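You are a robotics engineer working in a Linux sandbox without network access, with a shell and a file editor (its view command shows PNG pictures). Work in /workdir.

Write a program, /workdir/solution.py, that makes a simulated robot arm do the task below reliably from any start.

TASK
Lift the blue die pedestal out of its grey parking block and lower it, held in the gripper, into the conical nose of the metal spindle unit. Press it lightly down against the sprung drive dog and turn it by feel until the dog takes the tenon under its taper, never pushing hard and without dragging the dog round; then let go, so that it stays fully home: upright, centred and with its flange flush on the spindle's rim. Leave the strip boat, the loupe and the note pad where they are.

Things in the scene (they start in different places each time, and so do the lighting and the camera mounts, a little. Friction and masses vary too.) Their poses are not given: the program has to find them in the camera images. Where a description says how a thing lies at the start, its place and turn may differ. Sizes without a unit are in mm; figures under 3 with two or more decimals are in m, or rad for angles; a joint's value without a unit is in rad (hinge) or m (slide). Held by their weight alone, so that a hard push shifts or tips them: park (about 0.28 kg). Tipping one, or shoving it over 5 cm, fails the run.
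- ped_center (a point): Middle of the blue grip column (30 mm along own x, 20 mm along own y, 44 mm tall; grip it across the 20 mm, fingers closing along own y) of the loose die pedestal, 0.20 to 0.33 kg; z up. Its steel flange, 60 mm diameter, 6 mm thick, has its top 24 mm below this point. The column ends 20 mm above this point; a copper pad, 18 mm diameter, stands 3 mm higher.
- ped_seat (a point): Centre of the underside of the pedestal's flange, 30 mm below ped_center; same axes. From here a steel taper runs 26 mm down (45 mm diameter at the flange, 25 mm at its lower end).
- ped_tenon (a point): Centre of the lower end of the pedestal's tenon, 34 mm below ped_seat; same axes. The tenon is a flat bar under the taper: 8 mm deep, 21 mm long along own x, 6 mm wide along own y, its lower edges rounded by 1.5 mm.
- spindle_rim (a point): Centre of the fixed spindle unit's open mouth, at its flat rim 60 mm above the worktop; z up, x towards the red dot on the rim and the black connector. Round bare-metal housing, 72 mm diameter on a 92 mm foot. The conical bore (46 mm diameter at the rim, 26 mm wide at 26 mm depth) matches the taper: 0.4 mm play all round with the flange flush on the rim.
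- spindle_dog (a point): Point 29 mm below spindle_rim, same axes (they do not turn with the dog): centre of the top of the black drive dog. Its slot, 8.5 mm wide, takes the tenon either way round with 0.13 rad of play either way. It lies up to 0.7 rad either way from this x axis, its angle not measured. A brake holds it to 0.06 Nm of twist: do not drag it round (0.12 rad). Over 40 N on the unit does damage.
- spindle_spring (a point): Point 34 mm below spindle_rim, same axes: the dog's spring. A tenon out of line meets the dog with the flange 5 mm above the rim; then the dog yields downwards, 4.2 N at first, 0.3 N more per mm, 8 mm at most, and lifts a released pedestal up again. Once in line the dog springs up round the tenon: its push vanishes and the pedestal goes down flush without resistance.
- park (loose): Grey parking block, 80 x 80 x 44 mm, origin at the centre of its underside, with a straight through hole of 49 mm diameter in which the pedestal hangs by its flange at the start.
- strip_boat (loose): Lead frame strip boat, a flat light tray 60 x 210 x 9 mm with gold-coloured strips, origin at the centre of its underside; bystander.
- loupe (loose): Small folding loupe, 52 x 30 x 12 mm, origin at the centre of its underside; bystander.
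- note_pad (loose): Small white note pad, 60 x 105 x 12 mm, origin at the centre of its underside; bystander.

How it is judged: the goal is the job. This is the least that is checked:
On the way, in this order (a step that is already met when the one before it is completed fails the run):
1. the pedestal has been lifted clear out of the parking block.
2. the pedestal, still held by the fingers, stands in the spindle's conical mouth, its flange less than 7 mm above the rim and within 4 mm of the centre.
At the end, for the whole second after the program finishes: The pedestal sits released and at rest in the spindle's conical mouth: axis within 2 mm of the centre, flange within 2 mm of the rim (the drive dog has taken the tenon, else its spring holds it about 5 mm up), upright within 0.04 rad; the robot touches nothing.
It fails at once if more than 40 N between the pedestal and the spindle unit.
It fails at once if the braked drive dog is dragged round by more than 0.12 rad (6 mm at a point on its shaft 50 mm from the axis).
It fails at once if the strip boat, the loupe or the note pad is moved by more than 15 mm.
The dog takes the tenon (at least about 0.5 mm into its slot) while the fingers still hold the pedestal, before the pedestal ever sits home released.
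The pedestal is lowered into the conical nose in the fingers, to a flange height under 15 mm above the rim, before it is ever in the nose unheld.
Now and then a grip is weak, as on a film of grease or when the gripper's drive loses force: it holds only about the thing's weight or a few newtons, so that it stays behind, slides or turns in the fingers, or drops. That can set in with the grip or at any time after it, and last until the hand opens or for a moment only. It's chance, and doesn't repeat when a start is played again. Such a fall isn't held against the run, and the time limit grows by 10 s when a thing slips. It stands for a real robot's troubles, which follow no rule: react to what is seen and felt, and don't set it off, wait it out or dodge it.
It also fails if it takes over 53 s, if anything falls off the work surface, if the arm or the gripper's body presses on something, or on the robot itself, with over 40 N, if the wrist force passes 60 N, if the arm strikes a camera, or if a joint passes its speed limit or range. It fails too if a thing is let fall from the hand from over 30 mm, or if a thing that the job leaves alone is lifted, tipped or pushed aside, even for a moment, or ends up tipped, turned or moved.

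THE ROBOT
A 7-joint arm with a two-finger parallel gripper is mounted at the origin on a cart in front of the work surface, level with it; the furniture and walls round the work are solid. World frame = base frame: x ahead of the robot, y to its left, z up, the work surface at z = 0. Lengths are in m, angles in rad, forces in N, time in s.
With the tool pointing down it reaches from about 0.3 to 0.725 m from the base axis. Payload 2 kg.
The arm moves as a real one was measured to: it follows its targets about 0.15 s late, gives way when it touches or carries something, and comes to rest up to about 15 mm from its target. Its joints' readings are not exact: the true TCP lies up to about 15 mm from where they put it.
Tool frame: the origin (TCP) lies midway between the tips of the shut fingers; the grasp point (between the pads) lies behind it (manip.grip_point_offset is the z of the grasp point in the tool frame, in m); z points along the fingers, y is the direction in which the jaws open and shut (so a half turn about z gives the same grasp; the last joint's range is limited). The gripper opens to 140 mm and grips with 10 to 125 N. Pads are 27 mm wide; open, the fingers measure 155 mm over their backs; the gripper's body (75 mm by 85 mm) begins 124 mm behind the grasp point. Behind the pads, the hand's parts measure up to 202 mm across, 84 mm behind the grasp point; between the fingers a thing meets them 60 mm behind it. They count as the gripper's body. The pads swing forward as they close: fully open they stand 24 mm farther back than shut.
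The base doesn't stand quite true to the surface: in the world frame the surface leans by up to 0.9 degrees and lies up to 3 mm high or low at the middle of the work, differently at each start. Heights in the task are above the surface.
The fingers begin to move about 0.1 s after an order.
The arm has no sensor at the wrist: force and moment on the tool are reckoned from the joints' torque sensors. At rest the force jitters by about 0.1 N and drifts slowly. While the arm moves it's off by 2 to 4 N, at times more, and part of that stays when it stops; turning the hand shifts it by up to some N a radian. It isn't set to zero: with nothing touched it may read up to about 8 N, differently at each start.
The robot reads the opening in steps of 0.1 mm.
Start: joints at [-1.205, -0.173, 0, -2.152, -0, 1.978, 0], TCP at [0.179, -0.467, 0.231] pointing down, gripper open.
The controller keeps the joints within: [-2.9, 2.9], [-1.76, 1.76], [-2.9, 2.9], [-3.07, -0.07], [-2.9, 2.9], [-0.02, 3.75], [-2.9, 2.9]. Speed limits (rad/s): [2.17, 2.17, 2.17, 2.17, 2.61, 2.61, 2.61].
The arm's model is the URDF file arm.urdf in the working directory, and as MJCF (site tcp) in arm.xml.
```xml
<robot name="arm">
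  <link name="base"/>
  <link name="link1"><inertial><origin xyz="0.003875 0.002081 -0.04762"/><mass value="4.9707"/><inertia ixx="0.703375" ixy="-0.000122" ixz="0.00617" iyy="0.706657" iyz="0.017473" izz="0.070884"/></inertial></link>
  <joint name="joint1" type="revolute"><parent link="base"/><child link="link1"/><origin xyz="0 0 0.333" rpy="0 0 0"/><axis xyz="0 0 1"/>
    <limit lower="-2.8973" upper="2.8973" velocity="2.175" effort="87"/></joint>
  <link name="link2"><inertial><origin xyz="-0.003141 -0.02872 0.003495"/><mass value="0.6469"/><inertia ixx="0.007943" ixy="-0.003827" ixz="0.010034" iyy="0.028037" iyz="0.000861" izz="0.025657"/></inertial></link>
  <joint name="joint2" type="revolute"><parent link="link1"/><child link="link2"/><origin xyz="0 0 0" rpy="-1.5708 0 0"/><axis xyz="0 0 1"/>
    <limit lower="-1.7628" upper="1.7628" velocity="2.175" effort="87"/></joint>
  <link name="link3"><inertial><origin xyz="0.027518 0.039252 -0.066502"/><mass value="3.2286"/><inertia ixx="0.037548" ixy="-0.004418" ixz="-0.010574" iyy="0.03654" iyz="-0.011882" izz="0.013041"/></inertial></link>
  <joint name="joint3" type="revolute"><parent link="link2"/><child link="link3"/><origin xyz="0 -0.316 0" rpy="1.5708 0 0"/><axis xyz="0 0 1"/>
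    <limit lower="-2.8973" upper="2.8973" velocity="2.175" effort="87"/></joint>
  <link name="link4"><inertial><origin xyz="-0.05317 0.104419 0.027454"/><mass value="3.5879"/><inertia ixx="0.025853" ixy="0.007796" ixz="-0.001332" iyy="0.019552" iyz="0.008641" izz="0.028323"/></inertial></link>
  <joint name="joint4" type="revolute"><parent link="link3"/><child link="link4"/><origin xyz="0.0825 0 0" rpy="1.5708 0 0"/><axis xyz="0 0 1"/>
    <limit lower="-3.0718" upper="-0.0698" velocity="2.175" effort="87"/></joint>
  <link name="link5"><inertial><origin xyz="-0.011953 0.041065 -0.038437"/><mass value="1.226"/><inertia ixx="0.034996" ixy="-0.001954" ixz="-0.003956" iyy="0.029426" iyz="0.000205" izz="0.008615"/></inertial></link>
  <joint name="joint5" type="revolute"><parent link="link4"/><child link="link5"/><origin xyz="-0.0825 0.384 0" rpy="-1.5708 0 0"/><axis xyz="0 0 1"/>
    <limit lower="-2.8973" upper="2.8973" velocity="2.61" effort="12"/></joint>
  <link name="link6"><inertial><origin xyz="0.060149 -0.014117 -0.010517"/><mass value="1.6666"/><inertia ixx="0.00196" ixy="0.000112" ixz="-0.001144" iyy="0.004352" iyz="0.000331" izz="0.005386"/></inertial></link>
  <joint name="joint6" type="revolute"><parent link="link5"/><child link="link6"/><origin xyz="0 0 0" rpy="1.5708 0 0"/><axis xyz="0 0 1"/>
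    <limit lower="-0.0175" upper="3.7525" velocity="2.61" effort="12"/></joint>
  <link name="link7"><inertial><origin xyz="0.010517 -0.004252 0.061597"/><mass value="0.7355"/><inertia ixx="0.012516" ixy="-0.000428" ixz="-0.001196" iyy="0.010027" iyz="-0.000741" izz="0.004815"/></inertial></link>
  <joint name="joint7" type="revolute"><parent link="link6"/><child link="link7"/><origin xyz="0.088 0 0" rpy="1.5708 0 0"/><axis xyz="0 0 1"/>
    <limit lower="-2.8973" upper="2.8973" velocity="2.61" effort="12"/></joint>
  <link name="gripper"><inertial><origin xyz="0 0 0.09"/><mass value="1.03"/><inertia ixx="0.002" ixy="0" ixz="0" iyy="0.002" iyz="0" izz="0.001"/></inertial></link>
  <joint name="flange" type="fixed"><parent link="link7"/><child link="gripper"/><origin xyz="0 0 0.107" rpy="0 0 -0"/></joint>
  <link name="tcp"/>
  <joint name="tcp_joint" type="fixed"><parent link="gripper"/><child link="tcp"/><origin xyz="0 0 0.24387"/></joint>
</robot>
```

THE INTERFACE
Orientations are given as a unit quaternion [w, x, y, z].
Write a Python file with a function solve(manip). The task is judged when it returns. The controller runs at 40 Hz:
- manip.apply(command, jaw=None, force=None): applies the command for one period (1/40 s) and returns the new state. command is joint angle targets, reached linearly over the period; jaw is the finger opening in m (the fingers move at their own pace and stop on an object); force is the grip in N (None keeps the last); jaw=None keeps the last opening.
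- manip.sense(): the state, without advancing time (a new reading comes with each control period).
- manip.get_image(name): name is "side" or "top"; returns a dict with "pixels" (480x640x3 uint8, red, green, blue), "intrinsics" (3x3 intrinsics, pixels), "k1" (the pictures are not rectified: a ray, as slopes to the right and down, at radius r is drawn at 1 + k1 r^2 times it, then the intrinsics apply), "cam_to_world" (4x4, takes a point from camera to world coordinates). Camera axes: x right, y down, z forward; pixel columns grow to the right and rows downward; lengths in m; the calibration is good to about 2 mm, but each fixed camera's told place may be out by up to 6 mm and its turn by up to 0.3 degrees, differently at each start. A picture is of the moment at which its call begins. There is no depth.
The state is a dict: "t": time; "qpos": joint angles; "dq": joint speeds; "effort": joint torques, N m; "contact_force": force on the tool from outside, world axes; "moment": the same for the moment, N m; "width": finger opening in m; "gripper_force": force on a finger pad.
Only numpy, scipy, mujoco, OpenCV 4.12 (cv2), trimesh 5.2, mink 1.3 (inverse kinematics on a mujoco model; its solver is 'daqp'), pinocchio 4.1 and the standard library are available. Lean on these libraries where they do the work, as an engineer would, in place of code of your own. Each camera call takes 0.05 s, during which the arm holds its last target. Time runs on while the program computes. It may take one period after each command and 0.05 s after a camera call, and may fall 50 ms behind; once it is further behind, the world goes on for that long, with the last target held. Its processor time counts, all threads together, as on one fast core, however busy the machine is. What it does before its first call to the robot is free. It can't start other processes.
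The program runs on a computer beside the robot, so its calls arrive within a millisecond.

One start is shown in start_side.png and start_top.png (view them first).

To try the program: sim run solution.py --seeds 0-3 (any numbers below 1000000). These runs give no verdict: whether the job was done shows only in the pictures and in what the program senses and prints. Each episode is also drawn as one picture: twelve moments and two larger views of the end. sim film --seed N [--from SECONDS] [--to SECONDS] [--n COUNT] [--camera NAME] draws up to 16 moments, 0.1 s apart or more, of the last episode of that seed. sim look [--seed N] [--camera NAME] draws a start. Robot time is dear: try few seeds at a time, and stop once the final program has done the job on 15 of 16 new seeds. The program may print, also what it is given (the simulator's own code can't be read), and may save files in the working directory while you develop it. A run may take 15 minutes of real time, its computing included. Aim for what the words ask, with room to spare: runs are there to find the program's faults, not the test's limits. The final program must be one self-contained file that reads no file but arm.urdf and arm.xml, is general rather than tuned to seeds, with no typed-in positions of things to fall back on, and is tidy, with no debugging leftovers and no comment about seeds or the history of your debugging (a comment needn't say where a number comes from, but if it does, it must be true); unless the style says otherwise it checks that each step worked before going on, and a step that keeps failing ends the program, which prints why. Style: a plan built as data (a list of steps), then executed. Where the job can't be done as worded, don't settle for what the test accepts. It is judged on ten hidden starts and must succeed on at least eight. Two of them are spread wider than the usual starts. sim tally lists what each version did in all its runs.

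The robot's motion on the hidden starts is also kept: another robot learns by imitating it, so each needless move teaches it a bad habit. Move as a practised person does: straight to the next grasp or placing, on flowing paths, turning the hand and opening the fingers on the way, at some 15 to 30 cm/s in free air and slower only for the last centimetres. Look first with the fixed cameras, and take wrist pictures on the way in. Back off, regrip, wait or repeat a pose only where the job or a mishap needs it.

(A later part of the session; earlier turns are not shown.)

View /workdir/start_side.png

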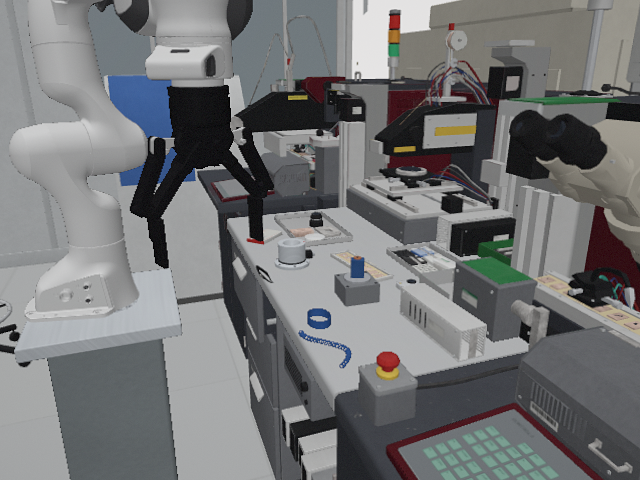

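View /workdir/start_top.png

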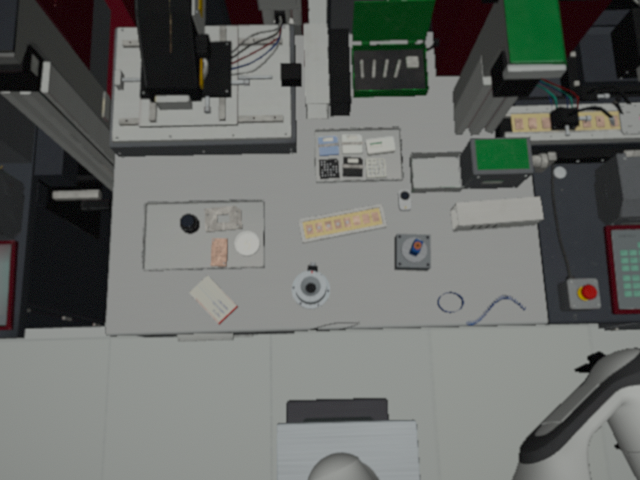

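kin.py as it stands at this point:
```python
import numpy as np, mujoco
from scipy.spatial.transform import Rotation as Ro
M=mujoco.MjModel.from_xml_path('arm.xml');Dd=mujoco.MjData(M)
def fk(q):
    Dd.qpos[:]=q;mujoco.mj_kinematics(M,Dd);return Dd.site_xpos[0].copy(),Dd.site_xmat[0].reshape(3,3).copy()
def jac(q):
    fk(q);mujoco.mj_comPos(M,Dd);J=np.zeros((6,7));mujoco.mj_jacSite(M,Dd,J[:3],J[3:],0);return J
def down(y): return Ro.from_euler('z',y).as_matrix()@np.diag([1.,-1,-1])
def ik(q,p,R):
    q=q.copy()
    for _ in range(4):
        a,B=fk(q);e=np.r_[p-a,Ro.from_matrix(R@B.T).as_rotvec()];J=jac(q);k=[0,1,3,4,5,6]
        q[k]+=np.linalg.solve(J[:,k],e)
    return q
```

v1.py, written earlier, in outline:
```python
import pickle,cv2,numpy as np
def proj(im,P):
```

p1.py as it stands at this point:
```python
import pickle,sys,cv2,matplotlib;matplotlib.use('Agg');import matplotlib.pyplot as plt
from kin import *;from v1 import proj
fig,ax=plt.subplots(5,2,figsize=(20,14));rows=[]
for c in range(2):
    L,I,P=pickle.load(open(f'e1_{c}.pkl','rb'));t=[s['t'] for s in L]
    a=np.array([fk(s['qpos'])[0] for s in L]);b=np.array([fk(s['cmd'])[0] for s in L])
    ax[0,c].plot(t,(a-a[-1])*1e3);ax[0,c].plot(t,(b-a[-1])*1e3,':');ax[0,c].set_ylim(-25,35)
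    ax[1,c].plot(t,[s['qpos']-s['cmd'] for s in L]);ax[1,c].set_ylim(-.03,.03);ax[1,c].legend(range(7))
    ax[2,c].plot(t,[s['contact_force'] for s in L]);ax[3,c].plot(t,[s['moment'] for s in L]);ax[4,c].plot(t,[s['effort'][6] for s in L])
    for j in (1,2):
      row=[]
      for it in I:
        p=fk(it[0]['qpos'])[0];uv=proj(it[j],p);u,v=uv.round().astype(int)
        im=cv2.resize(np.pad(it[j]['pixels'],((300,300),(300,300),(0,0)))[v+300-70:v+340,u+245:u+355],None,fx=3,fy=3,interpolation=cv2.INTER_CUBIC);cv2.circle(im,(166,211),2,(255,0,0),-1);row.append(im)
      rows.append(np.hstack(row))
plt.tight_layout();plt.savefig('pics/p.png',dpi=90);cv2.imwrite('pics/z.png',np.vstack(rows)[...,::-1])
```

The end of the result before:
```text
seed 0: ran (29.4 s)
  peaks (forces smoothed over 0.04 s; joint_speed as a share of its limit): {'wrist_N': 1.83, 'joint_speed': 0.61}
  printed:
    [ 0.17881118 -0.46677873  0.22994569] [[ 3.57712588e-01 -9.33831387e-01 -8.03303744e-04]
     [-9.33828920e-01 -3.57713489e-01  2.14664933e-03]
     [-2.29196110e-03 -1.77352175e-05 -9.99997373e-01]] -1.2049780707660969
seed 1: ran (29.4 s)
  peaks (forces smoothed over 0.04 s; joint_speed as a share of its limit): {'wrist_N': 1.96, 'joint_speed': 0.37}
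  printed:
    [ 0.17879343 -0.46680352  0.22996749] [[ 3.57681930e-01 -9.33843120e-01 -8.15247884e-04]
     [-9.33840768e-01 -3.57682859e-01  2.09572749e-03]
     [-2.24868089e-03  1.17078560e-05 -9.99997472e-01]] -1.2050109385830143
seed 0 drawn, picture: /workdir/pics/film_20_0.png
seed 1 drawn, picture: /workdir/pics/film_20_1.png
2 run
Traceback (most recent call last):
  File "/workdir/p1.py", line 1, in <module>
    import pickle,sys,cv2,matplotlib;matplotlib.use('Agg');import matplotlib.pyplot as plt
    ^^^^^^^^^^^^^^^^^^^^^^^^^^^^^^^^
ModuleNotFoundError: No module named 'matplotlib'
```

```bash
cd /workdir; cat > plot.py <<'E'
import numpy as np,cv2
C=[(0,0,220),(0,160,0),(220,0,0),(0,160,200),(180,0,180),(160,160,0),(0,0,0)]*2
def panel(t,Y,title='',lim=None,W=950,H=240,marks=()):
    t=np.asarray(t);Y=np.asarray(Y,float).reshape(len(t),-1);im=np.full((H,W,3),255,np.uint8)
    lo,hi=lim or (np.nanmin(Y),np.nanmax(Y));hi+=1e-9
    fx=lambda x:50+(x-t[0])/(t[-1]-t[0])*(W-55);fy=lambda y:H-15-(y-lo)/(hi-lo)*(H-25)
    def ticks(a,b,n):
        s=10**np.floor(np.log10((b-a)/n));s*=[m for m in(1,2,5,10) if (b-a)/(s*m)<=n][0];return np.arange(np.ceil(a/s)*s,b,s)
    for v in ticks(lo,hi,10):cv2.line(im,(50,int(fy(v))),(W,int(fy(v))),(225,)*3);cv2.putText(im,'%.4g'%round(v,8),(0,int(fy(v))+4),0,.38,(0,0,0))
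    for v in ticks(t[0],t[-1],25):cv2.line(im,(int(fx(v)),0),(int(fx(v)),H-15),(225,)*3);cv2.putText(im,'%.4g'%round(v,8),(int(fx(v))-6,H-3),0,.38,(0,0,0))
    for v,n in marks:
        if t[0]<=v<=t[-1]:cv2.line(im,(int(fx(v)),0),(int(fx(v)),H-15),(120,)*3);cv2.putText(im,n[:9],(int(fx(v))+2,H-20),0,.35,(0,0,0))
    for k in range(Y.shape[1]):cv2.polylines(im,[(np.c_[fx(t),np.clip(fy(np.nan_to_num(Y[:,k])),-5,H+5)]*16).astype(np.int32)],False,C[k],1,cv2.LINE_AA,4)
    cv2.putText(im,title,(60,14),0,.5,(0,0,0));return im
E
cat > p1.py <<'E'
import pickle,sys,cv2
from kin import *;from v1 import proj;from plot import *
rows=[];cols=[]
for c in range(2):
    L,I,P=pickle.load(open(f'e1_{c}.pkl','rb'));t=[s['t'] for s in L]
    a=np.array([fk(s['qpos'])[0] for s in L]);b=np.array([fk(s['cmd'])[0] for s in L])
    cols.append(np.vstack([panel(t,np.c_[a-b[-1],b-b[-1]]*1e3,'pos',(-25,35)),panel(t,[s['qpos']-s['cmd'] for s in L],'qerr',(-.02,.02)),
    panel(t,[s['contact_force'] for s in L],'F'),panel(t,[s['moment'] for s in L],'M'),panel(t,[s['effort'][6] for s in L],'tau7')]))
    for j in (1,2):
      row=[]
      for it in I:
        p=fk(it[0]['qpos'])[0];uv=proj(it[j],p);u,v=uv.round().astype(int);u=min(u,800)
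        im=cv2.resize(np.pad(it[j]['pixels'],((300,300),(300,300),(0,0)))[v+300-70:v+340,u+245:u+355],None,fx=3,fy=3,interpolation=cv2.INTER_CUBIC);cv2.circle(im,(166,211),2,(255,0,0),-1);row.append(im)
      rows.append(np.hstack(row))
cv2.imwrite('pics/p.png',np.hstack(cols));cv2.imwrite('pics/z.png',np.vstack(rows)[...,::-1])
E
python3 p1.py
```

View /workdir/pics/p.png

View /workdir/pics/z.png

View /workdir/pics/film_20_0.png

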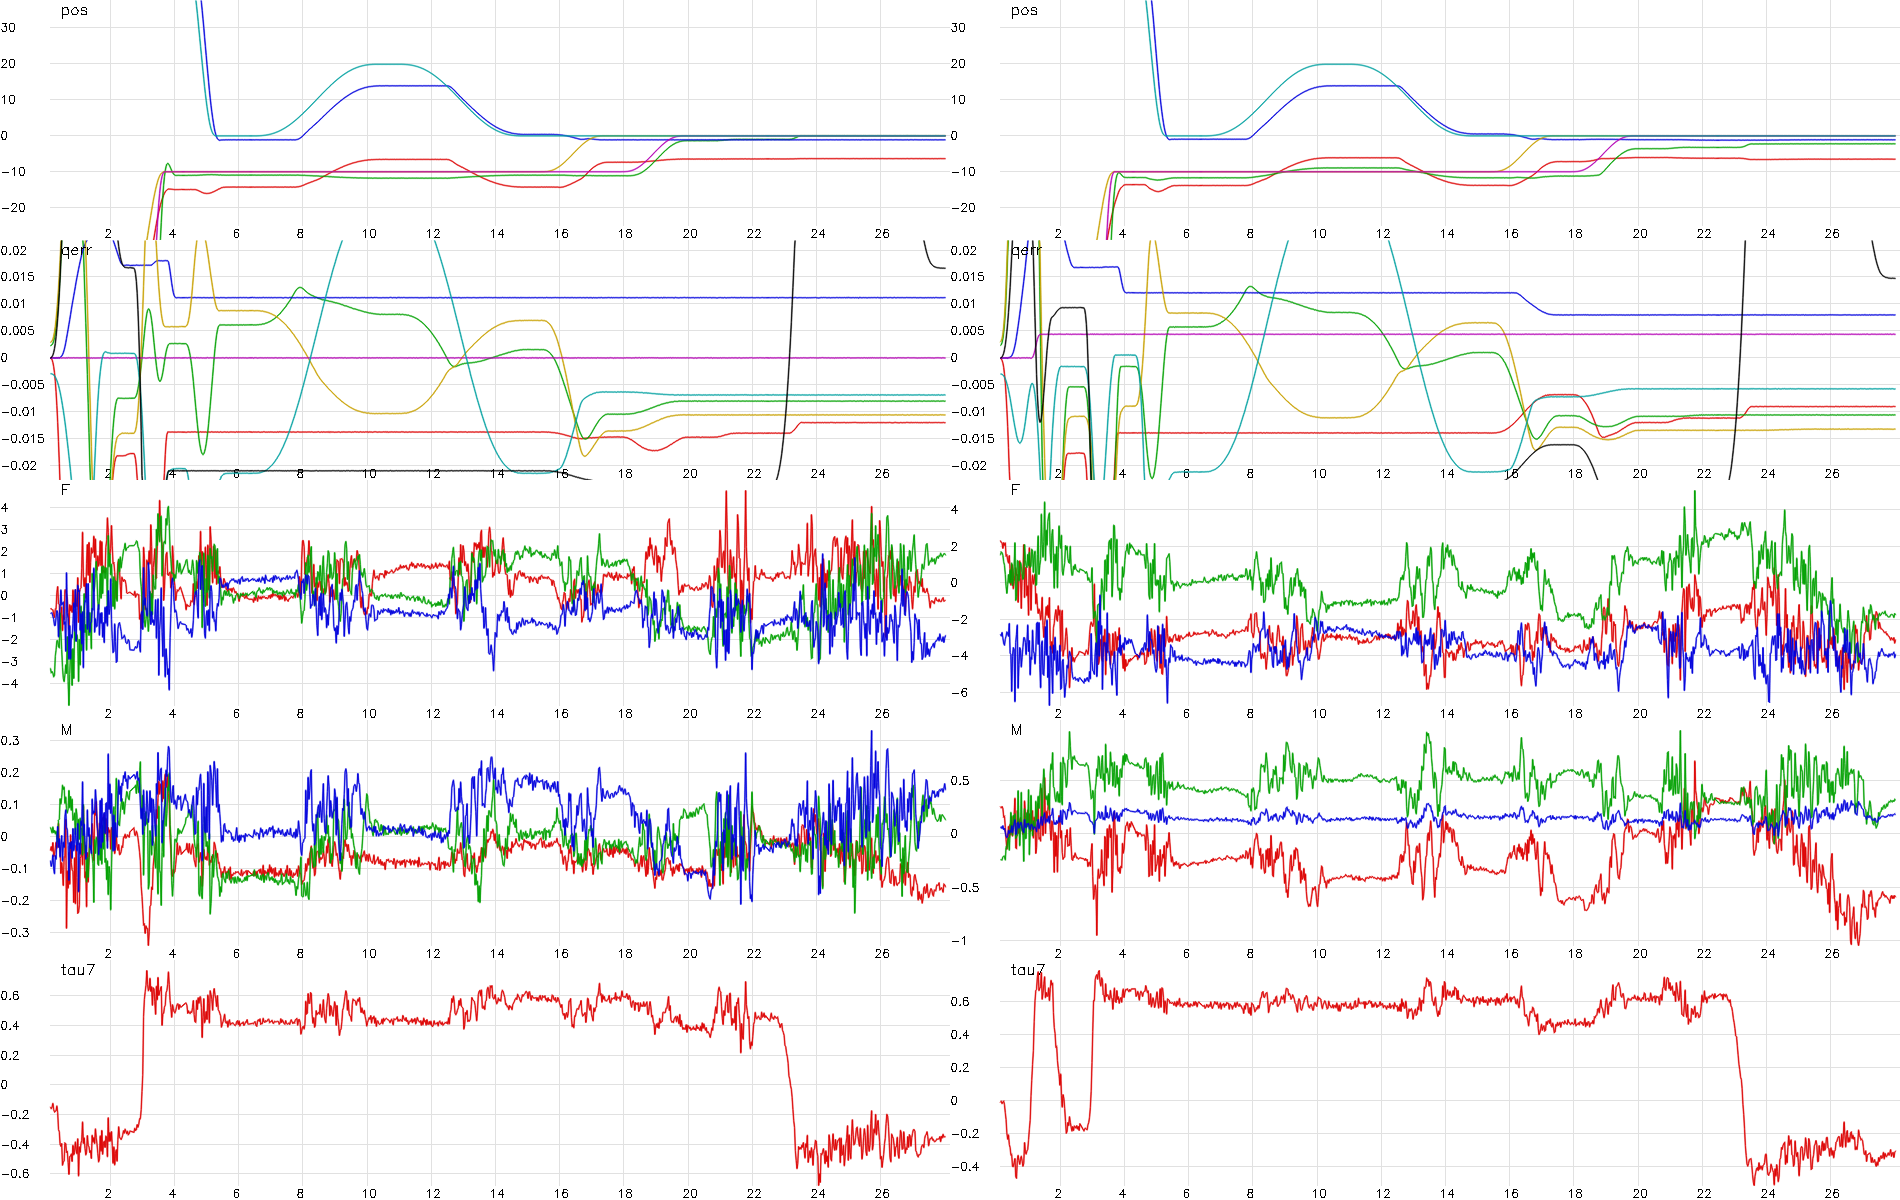

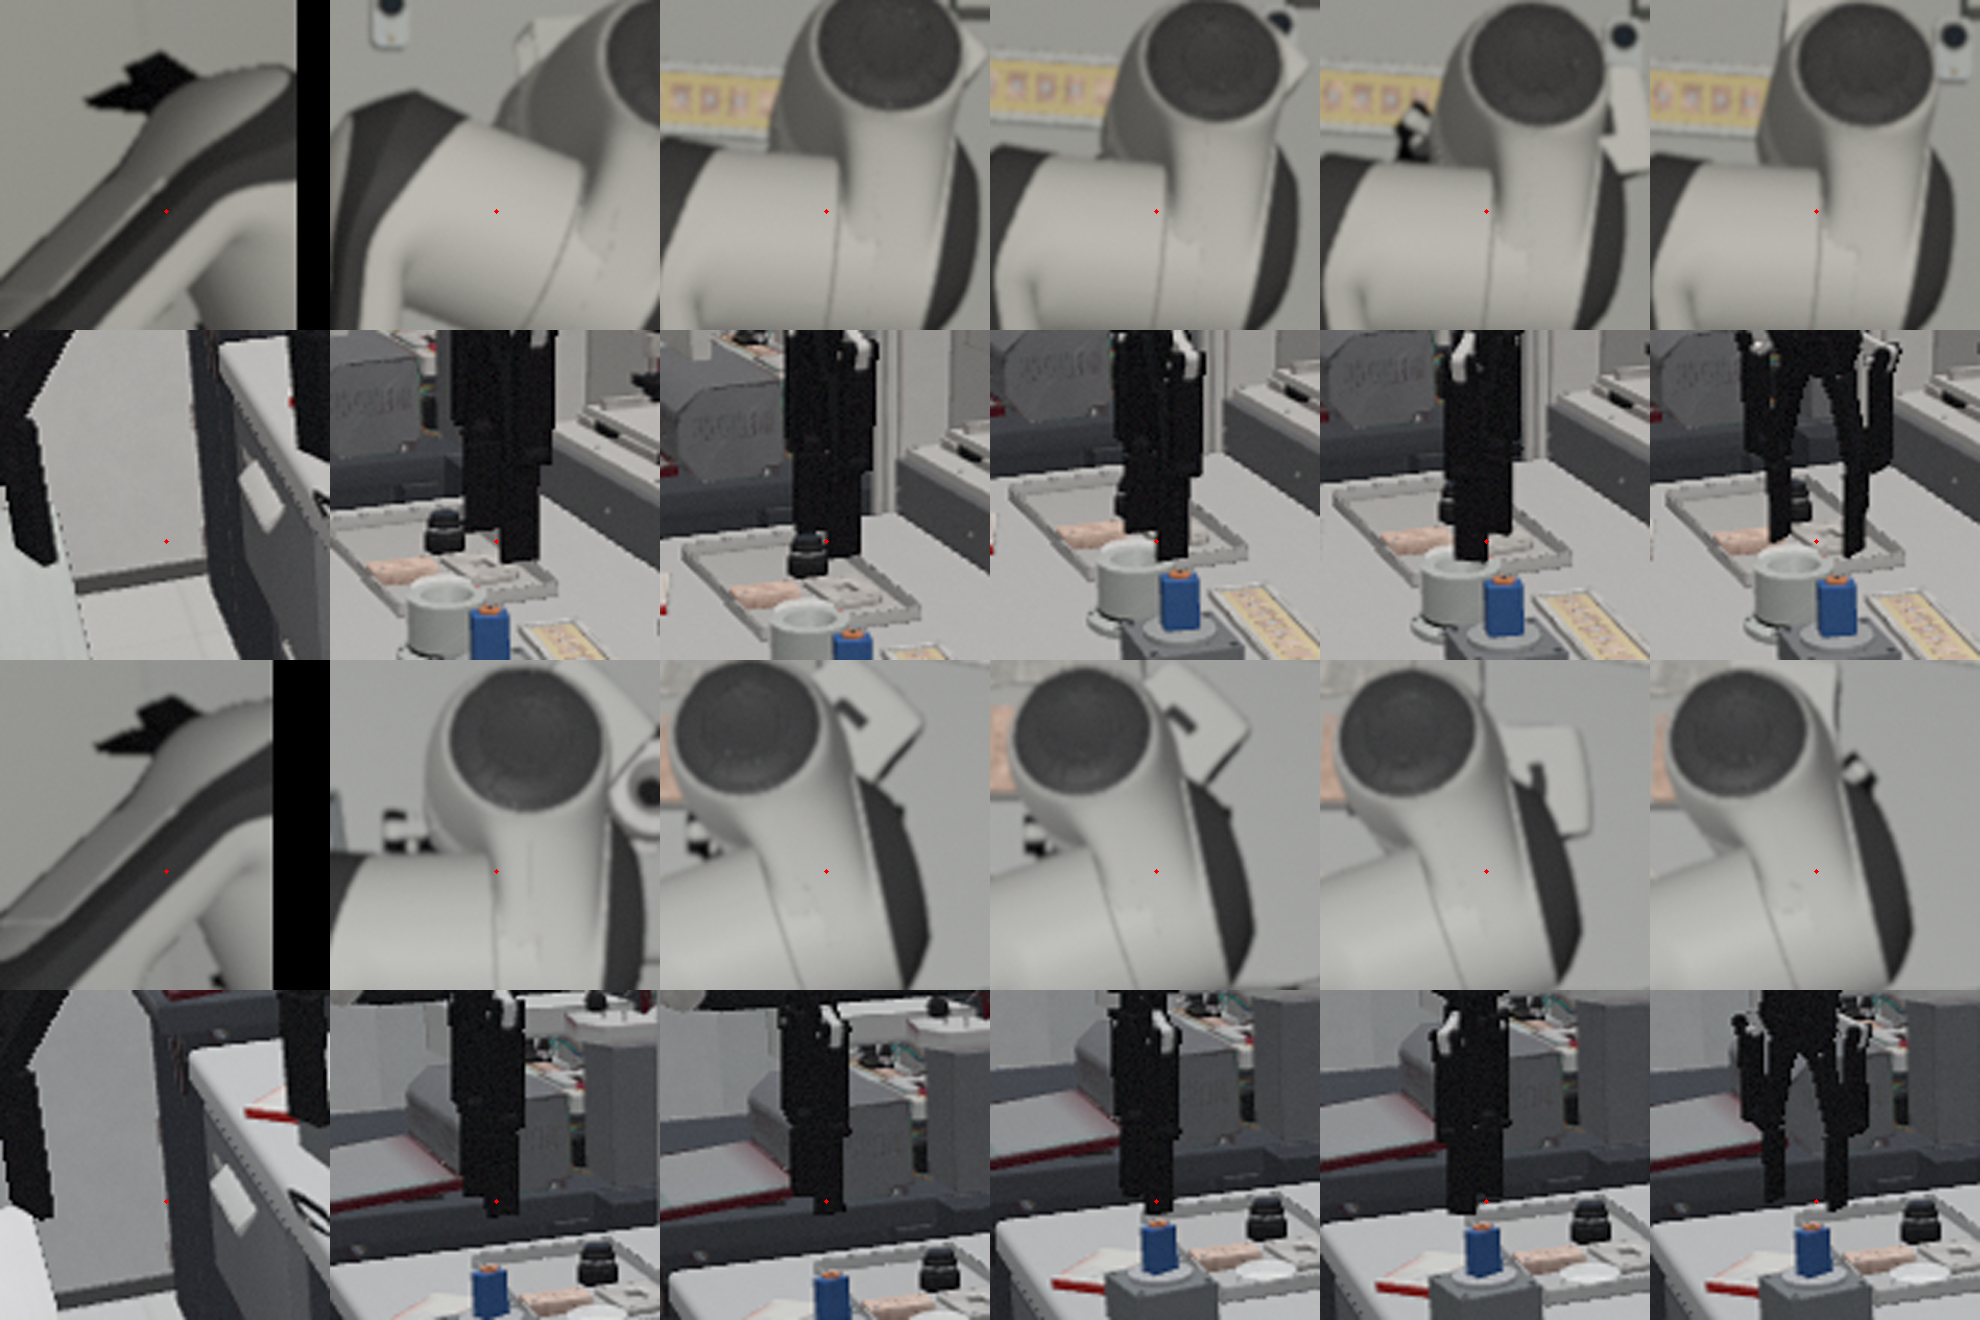

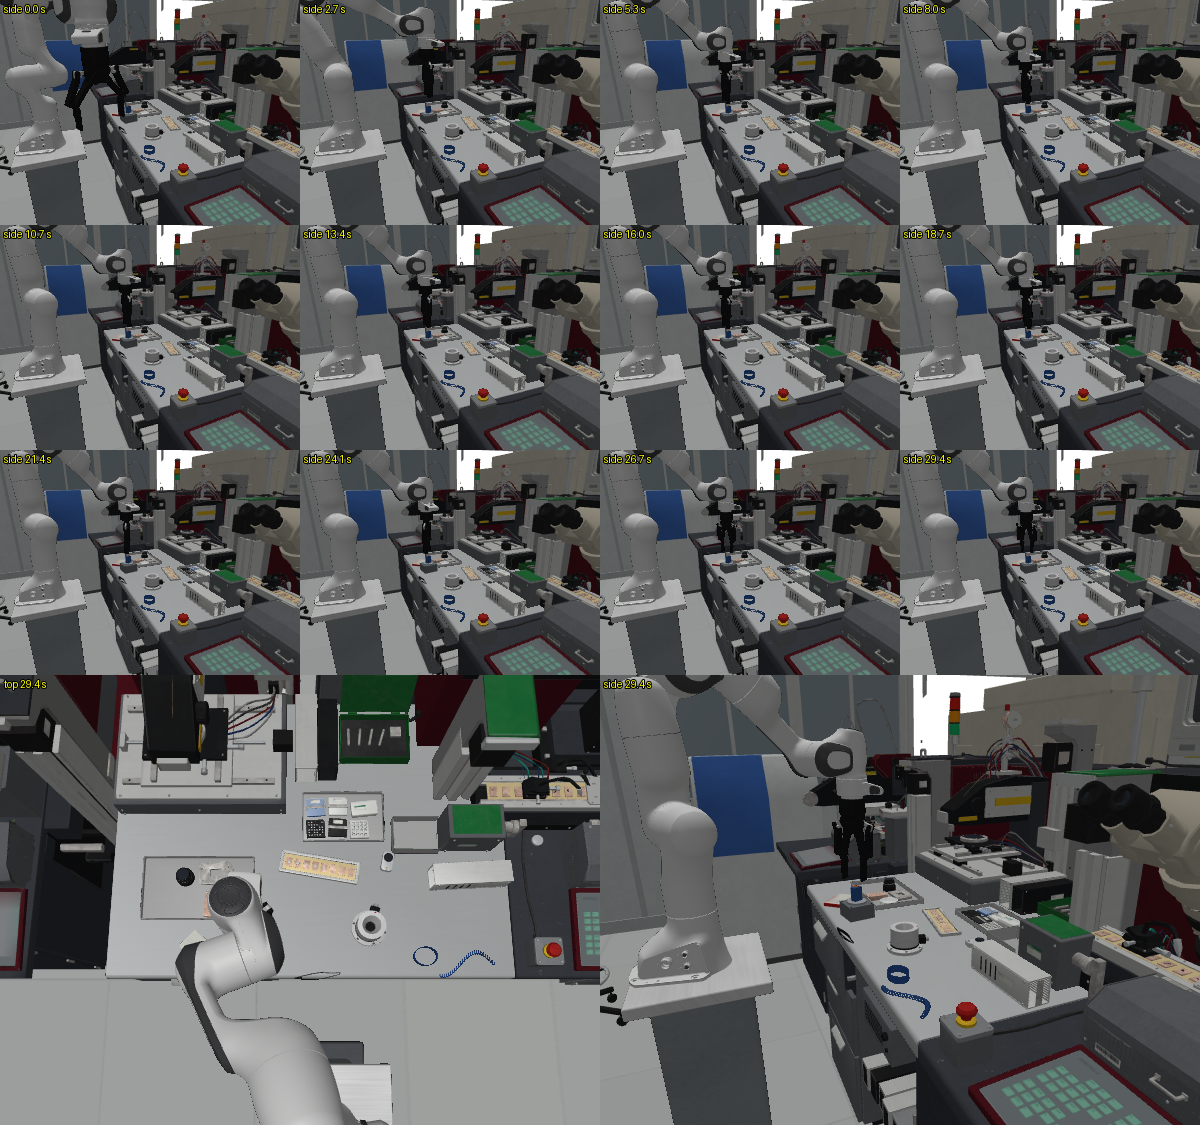

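```bash
cd /workdir; cat > id.py <<'E'
import pickle
from kin import *
from scipy.optimize import least_squares
np.set_printoptions(precision=3,suppress=True,linewidth=150)
from scipy.ndimage import gaussian_filter1d as gf
for c in range(2):
    L,I,P=pickle.load(open(f'e1_{c}.pkl','rb'))
    t=np.array([s['t'] for s in L]);q=np.array([s['qpos'] for s in L]);cmd=np.array([s['cmd'] for s in L]);dq=np.array([s['dq'] for s in L]);ef=np.array([s['effort'] for s in L])
    print('qnoise',q[-10:].std(0)*1e3, np.unique(np.diff(t).round(4)))
    v=np.gradient(q,t,axis=0);a=np.gradient(v,t,axis=0)
    Js=np.array([jac(x) for x in q]);G=[];Mi=[]
    for x,vv,aa in zip(q,v,a):
        Dd.qpos[:]=x;Dd.qvel[:]=0;mujoco.mj_forward(M,Dd);g=Dd.qfrc_bias.copy();G.append(g)
        Dd.qvel[:]=vv;Dd.qacc[:]=aa;mujoco.mj_inverse(M,Dd);Mi.append(Dd.qfrc_inverse-g)
    G=np.array(G);Mi=np.array(Mi)
    for dl in (0,1,2):
      e=np.roll(cmd,dl,0)-q
      def tau(p):
        kx=np.repeat(p[14:16],3);dx=np.repeat(p[16:18],3)
        w=np.einsum('nij,nj->ni',Js,e)*kx-np.einsum('nij,nj->ni',Js,v)*dx
        return p[:7]*e-p[7:14]*v+np.einsum('nij,ni->nj',Js,w)
      r=least_squares(lambda p:(tau(p)+p[18:]-(ef-G))[5:].ravel(),np.r_[[30]*7,[3]*7,400,15,30,2,[0]*7],loss='soft_l1',f_scale=.3)
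      print(dl,r.cost,r.x)
    p=np.r_[40,30,50,25,35,25,10,4,6,5,5,3,2,1,400,15,37,2];e=np.roll(cmd,1,0)-q
    T=tau(p)-Mi
    for j in range(7):
        print(j,[np.round(np.median(T[m,j]),2) if m.any() else None for m in((v[:,j]>.003)&(v[:,j]<.05),(v[:,j]<-.003)&(v[:,j]>-.05),v[:,j]>.1,v[:,j]<-.1)])
E
python3 id.py
```

```text
qnoise [0.014 0.016 0.01  0.014 0.014 0.019 0.026] [0.025 0.125]
0 538.9591356741126 [ 56.054  63.043 118.544  61.825 -57.308  17.917  16.601   9.758   7.803 -26.963  11.393  -6.596   3.831   2.767 232.385   0.375  21.824   0.093
  -0.373  -0.667   0.68    0.366   0.058   0.09    0.092]
1 534.0239682420096 [ 71.418  65.163 118.892  63.297 -69.636  17.441  17.856  10.111   7.506 -32.283  11.267  -6.387   3.288   2.655 252.249   0.085  19.178   0.022
  -0.6    -0.639   0.673   0.303   0.055   0.064   0.075]
2 533.8637864021066 [ 86.898  66.249 118.836  64.776 -77.742  17.24   18.913   9.736   6.779 -38.116  10.989  -5.953   2.742   2.423 267.578  -0.455  15.173  -0.075
  -0.828  -0.616   0.659   0.257   0.056   0.047   0.067]
0 [np.float64(0.7), None, np.float64(1.86), None]
1 [np.float64(-0.48), np.float64(-1.34), np.float64(-0.84), np.float64(-0.93)]
2 [np.float64(0.56), np.float64(-0.4), None, None]
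3 [np.float64(1.83), np.float64(0.04), np.float64(2.15), np.float64(1.16)]
4 [None, None, None, None]
5 [np.float64(1.55), None, np.float64(1.88), None]
6 [np.float64(0.57), np.float64(-0.43), np.float64(0.89), np.float64(-0.89)]
qnoise [0.018 0.018 0.009 0.014 0.023 0.02  0.026] [0.025 0.125]
0 521.8894900580196 [  25.706   61.967   63.415   41.059 -186.663   15.116   11.991    5.593   10.787   -3.583    8.133   25.674    2.458    1.865  198.534    6.129
   16.509    1.156   -0.575   -2.688   -0.626    3.218   -0.89     1.238    0.177]
1 509.4278529556426 [  39.923   69.543   61.232   45.921 -158.71    13.19    11.985    6.677   11.237   -6.836    8.618   25.162    1.996    1.649  225.182    7.731
   15.454    1.297   -0.734   -2.645   -0.627    3.106   -0.778    1.198    0.154]
2 503.93468204445554 [  51.325   76.496   60.307   50.527 -132.498   11.423   11.641    6.795   11.158   -9.965    8.783   24.888    1.558    1.37   247.15     9.336
   12.409    1.343   -0.858   -2.608   -0.615    3.012   -0.675    1.165    0.137]
0 [np.float64(0.48), None, np.float64(2.05), None]
1 [np.float64(-0.57), np.float64(-1.24), np.float64(-0.87), np.float64(-0.17)]
2 [np.float64(0.37), np.float64(-0.83), None, None]
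3 [np.float64(2.15), np.float64(0.03), np.float64(1.96), np.float64(-0.4)]
4 [np.float64(1.66), None, None, None]
5 [np.float64(1.51), None, np.float64(1.84), None]
6 [np.float64(0.57), np.float64(-0.44), np.float64(0.85), np.float64(-0.86)]
```

```bash
cd /workdir; cat > vis.py <<'E'
import cv2
import numpy as np
from scipy.optimize import least_squares

cv2.setNumThreads(1)

# Geometry of the parts (m).
PARK_TOP = 0.044
RIM_TOP = 0.060
FLANGE = 0.006
COLUMN = (0.030, 0.020)
COLUMN_TOP = 0.050          # above the flange's underside (the seat)
PAD_TOP = 0.053
TENON_DEPTH = 0.034


class Failure(Exception):
    """A step did not work; the message says why."""


def turn_z(yaw):
    c, s = np.cos(yaw), np.sin(yaw)
    return np.array([[c, -s, 0.0], [s, c, 0.0], [0.0, 0.0, 1.0]])


def disc(radius, z, x=0.0, n=28):
    a = np.linspace(0, 2 * np.pi, n, endpoint=False)
    return np.c_[x + radius * np.cos(a), radius * np.sin(a), np.full(n, z)]


def box(xs, ys, zs):
    return np.array([[x, y, z] for x in xs for y in ys for z in zs])


class Picture:
    """A camera image with its projection."""

    def __init__(self, shot):
        self.pixels = shot["pixels"]
        self.K, self.k1 = np.asarray(shot["intrinsics"]), shot["k1"]
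        pose = np.asarray(shot["cam_to_world"])
        self.R, self.eye = pose[:3, :3], pose[:3, 3]

    def project(self, points):
        p = (points - self.eye) @ self.R
        s = p[..., :2] / p[..., 2:]
        s = s * (1 + self.k1 * (s * s).sum(-1, keepdims=True))
        return s * self.K.diagonal()[:2] + self.K[:2, 2]

    def sample(self, points):
        """Colours seen at a 2-D array of world points."""
        uv = self.project(points).astype(np.float32)
        return cv2.remap(self.pixels, uv, None, cv2.INTER_LINEAR,
                         borderMode=cv2.BORDER_REPLICATE).astype(np.float32)

    def window(self, point, half):
        """Top-left pixel and colours of a square window round a world point."""
        centre = np.round(self.project(point))
        size = 2 * half + 1
        return centre - half, cv2.getRectSubPix(self.pixels, (size, size), tuple(centre)).astype(np.float32)

    def cover(self, points, corner, size, fine=6):
        """Share of each window pixel covered by the convex hull of the points."""
        uv = (self.project(points) - corner + 0.5) * fine - 0.5
        canvas = np.zeros((size * fine, size * fine), np.uint8)
        cv2.fillConvexPoly(canvas, cv2.convexHull(np.round(uv * 16).astype(np.int32)), 255, shift=4)
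        return cv2.resize(canvas, (size, size), interpolation=cv2.INTER_AREA).astype(np.float32) / 255


def fit_upright(picture, layers, outline, guess, half):
    """Fit x, y and yaw of a thing drawn as convex layers (back to front) of unknown flat colours.

    Returns the pose and the share of the variance inside the outline that stays unexplained.
    """
    def placed(points, pose):
        return points @ turn_z(pose[2]).T + [pose[0], pose[1], 0.0]

    corner, colours = picture.window(placed(outline, guess).mean(0), half)
    size = len(colours)
    inside = picture.cover(placed(outline, guess), corner, size) > 0.5
    seen = colours[inside]

    def residual(pose):
        free, shares = np.ones((size, size), np.float32), []
        for layer in layers[::-1]:
            shares.append(free * picture.cover(placed(layer, pose), corner, size))
            free = free - shares[-1]
        A = np.stack([cv2.GaussianBlur(s, (5, 5), 0.8)[inside] for s in shares + [free]], 1).astype(float)
        return (A @ np.linalg.solve(A.T @ A + 1e-4 * np.eye(A.shape[1]), A.T @ seen) - seen).ravel()

    steps = np.diag([0.0005, 0.0005, 0.04])
    pose = np.array(guess, float)
    for _ in range(4):
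        slopes = np.stack([residual(pose + s) - residual(pose - s) for s in steps], 1) / 2
        pose -= steps @ np.clip(np.linalg.lstsq(slopes, residual(pose), rcond=None)[0], -5, 5)
    return pose, np.mean(residual(pose) ** 2) / seen.var(0).mean()


GRID_STEP = 0.002
GRID = np.stack(np.meshgrid(np.arange(0.28, 0.76, GRID_STEP), np.arange(-0.5, 0.5, GRID_STEP), [0.0],
                            indexing="ij"), -1)[:, :, 0]


def blur(image, sigma):
    return cv2.GaussianBlur(image, (0, 0), sigma / GRID_STEP)


def find_pedestal(top, seat):
    """x, y, yaw of the upright pedestal whose seat is at the given height: a copper pad on a blue column."""
    view = top.sample(GRID + [0, 0, seat + PAD_TOP])
    warmth = view[..., 0] - view[..., 2]
    score = blur(np.maximum(warmth - 15, 0), 0.004) * blur(np.maximum(-warmth - 20, 0), 0.008)
    x, y, _ = GRID[np.unravel_index(score.argmax(), score.shape)]
    ring = top.sample(disc(0.013, seat + COLUMN_TOP)[None] + [x, y, 0])[0]
    yaw = np.angle((ring[:, 2] - ring[:, 0]) @ np.exp(4j * np.pi * np.arange(len(ring)) / len(ring))) / 2
    xs, ys = np.outer(COLUMN, [-0.5, 0.5])
    low, high = seat + FLANGE, seat + COLUMN_TOP
    layers = [box(xs, ys, [low, high]), box(xs, ys, [high]), disc(0.009, seat + PAD_TOP), disc(0.002, seat + PAD_TOP)]
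    pose, misfit = fit_upright(top, layers, np.r_[disc(0.026, low), disc(0.022, high)], [x, y, yaw], 20)
    print('ped',score.max().round(),round(yaw,2),pose.round(4),round(misfit,3))
    return pose


def find_spindle(top):
    """x, y, yaw of the spindle unit: a dark bore in a bright rim, with a red dot beside a black connector."""
    grey = top.sample(GRID + [0, 0, RIM_TOP - 0.026]).mean(-1)
    dark = blur(grey, 0.018) - blur(grey, 0.007)
    peaks = np.argwhere((dark == cv2.dilate(dark, np.ones((11, 11)))) & (dark > 8))
    centres = GRID[peaks[:, 0], peaks[:, 1]][:, None]
    n = 72
    bore = top.sample(centres + disc(0.007, RIM_TOP - 0.026, n=n)).mean(-1).max(1)
    rim = np.percentile(top.sample(centres + disc(0.029, RIM_TOP, n=n)).mean(-1), 15, axis=1)
    around = top.sample(centres + disc(0.045, 0.040, n=n)).mean(-1)
    connector = np.maximum(rim[:, None] - around, 0)
    dots = np.stack([top.sample(centres + disc(r, RIM_TOP, n=n)) for r in (0.029, 0.032, 0.035)])
    red = (dots[..., 0] - dots[..., 1] - np.abs(dots[..., 1] - dots[..., 2])).max(0)
    red = np.maximum(red - np.median(red, axis=1, keepdims=True), 0)
    score = np.maximum(rim - bore, 0)[:, None] * connector * red
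    best, k = np.unravel_index(score.argmax(), score.shape)
    layers = [disc(0.046, 0.008), box([0.034, 0.051], [-0.011, 0.011], [0.020, 0.040]),
              np.r_[disc(0.036, 0.008), disc(0.036, RIM_TOP)], disc(0.036, RIM_TOP),
              disc(0.023, RIM_TOP), disc(0.013, RIM_TOP - 0.026)]
    outline = np.r_[disc(0.046, 0.008), disc(0.042, RIM_TOP), disc(0.018, 0.035, x=0.042)]
    pose, misfit = fit_upright(top, layers, outline, [*centres[best, 0, :2], 2 * np.pi * k / n], 32)
    print('   sp',np.sort(score.max(1))[-2:].round(),centres[best,0,:2].round(3),round(2*np.pi*k/n,2),pose.round(4),round(misfit,3))
    return pose
E
cat > tv.py <<'E'
from vis import *
import pickle,time
ims=[]
for i in range(16):
    d=pickle.load(open(f'data/{i}.pkl','rb'));top=Picture(d['top']);t=time.process_time()
    p=find_pedestal(top,PARK_TOP);s=find_spindle(top);print(i,time.process_time()-t)
    for P,sh in((p,[box([-.015,.015],[-.01,.01],[.094]),disc(.009,.097),disc(.03,.05)]),(s,[disc(.036,.06),disc(.023,.06),disc(.013,.034),box([0.034, 0.051], [-0.011, 0.011], [0.040]),disc(.002,.06,.032)])):
        c,w=top.window(np.r_[P[:2],.05],28);w=cv2.resize(w,None,fx=4,fy=4,interpolation=cv2.INTER_CUBIC).clip(0,255).astype(np.uint8)
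        for x in sh:
            uv=(top.project(x@turn_z(P[2]).T+[*P[:2],0])-c+.5)*4-.5;cv2.polylines(w,[cv2.convexHull((uv*16).astype(np.int32))],True,(0,255,0),1,cv2.LINE_AA,4)
        ims.append(w)
cv2.imwrite('pics/z.png',np.vstack([np.hstack(ims[8*r:8*r+8]) for r in range(4)])[...,::-1])
E
OMP_NUM_THREADS=1 python3 tv.py
```

View /workdir/pics/z.png

```text
ped 446.0 0.16 [ 0.507  -0.0522 -0.2028] 0.066
   sp [ 13761. 604687.] [0.52  0.086] 0.26 [0.5197 0.0861 0.2855] 0.038
0 0.32796453699999994
ped 489.0 0.63 [0.4494 0.1648 0.4342] 0.073
   sp [ 38161. 514250.] [ 0.49  -0.114] 5.93 [ 0.4913 -0.1142  5.9958] 0.045
1 0.13744818000000003
ped 384.0 0.77 [ 0.5028 -0.0965  0.4679] 0.085
   sp [  4505. 495684.] [0.496 0.056] 0.0 [0.4969 0.0555 0.0442] 0.081
2 0.098973867
ped 520.0 0.64 [ 0.5295 -0.1593  0.1989] 0.142
   sp [  2674. 238402.] [0.548 0.024] 6.11 [0.5488 0.0235 6.1496] 0.035
3 0.09755235400000006
ped 403.0 0.11 [ 0.5096  0.1066 -0.2319] 0.063
   sp [  9827. 503152.] [ 0.512 -0.194] 6.02 [ 0.5124 -0.1943  6.0458] 0.039
4 0.11357094300000004
ped 390.0 -0.35 [ 0.6262  0.0436 -0.2171] 0.08
   sp [  2991. 417594.] [ 0.628 -0.096] 0.17 [ 0.6279 -0.0952  0.173 ] 0.055
5 0.13739838399999993
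ped 101.0 1.31 [0.4772 0.0126 1.4069] 0.444
   sp [   973. 181572.] [ 0.504 -0.21 ] 0.26 [ 0.5048 -0.2087  0.3087] 0.035
6 0.11566719200000009
ped 397.0 0.29 [ 0.5107 -0.1943 -0.0037] 0.094
   sp [  4279. 430931.] [ 0.448 -0.012] 6.11 [ 0.4478 -0.0129  6.1339] 0.047
7 0.11629513700000005
ped 335.0 -0.76 [ 0.5295  0.0774 -0.2827] 0.073
   sp [  9457. 708267.] [ 0.542 -0.048] 0.17 [ 0.5419 -0.0489  0.19  ] 0.039
8 0.10237956700000006
ped 368.0 0.05 [ 0.4871 -0.1474 -0.1796] 0.073
   sp [  7346. 357504.] [0.458 0.05 ] 0.17 [0.458  0.0498 0.1667] 0.04
9 0.1625606740000003
ped 422.0 -0.56 [ 0.5458 -0.0469 -0.0584] 0.206
   sp [ 16642. 410421.] [ 0.516 -0.178] 6.11 [ 0.5175 -0.1771  6.0959] 0.046
10 0.15257330699999994
ped 503.0 0.54 [ 0.4387 -0.1199  0.0941] 0.133
   sp [ 39841. 408000.] [0.47  0.062] 6.02 [0.4701 0.0614 6.0088] 0.073
11 0.1155730479999999
ped 255.0 -1.53 [ 0.5123 -0.0562 -1.2293] 0.437
   sp [  6186. 330321.] [0.508 0.098] 6.11 [0.5089 0.0977 6.0788] 0.036
12 0.09691549600000027
ped 190.0 -0.67 [ 0.5589 -0.082  -0.5963] 0.053
   sp [  3139. 239304.] [0.506 0.108] 6.11 [0.5058 0.1072 6.135 ] 0.037
13 0.1308074509999999
ped 468.0 0.95 [0.6415 0.0182 0.3346] 0.224
   sp [  9502. 564364.] [ 0.464 -0.232] 0.17 [ 0.4651 -0.2301  0.1837] 0.081
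14 0.1724756460000001
ped 134.0 -1.43 [ 0.4495  0.0778 -1.3417] 0.422
   sp [  5394. 185400.] [ 0.482 -0.148] 6.02 [ 0.482  -0.1471  6.0364] 0.048
15 0.11214795699999991
```

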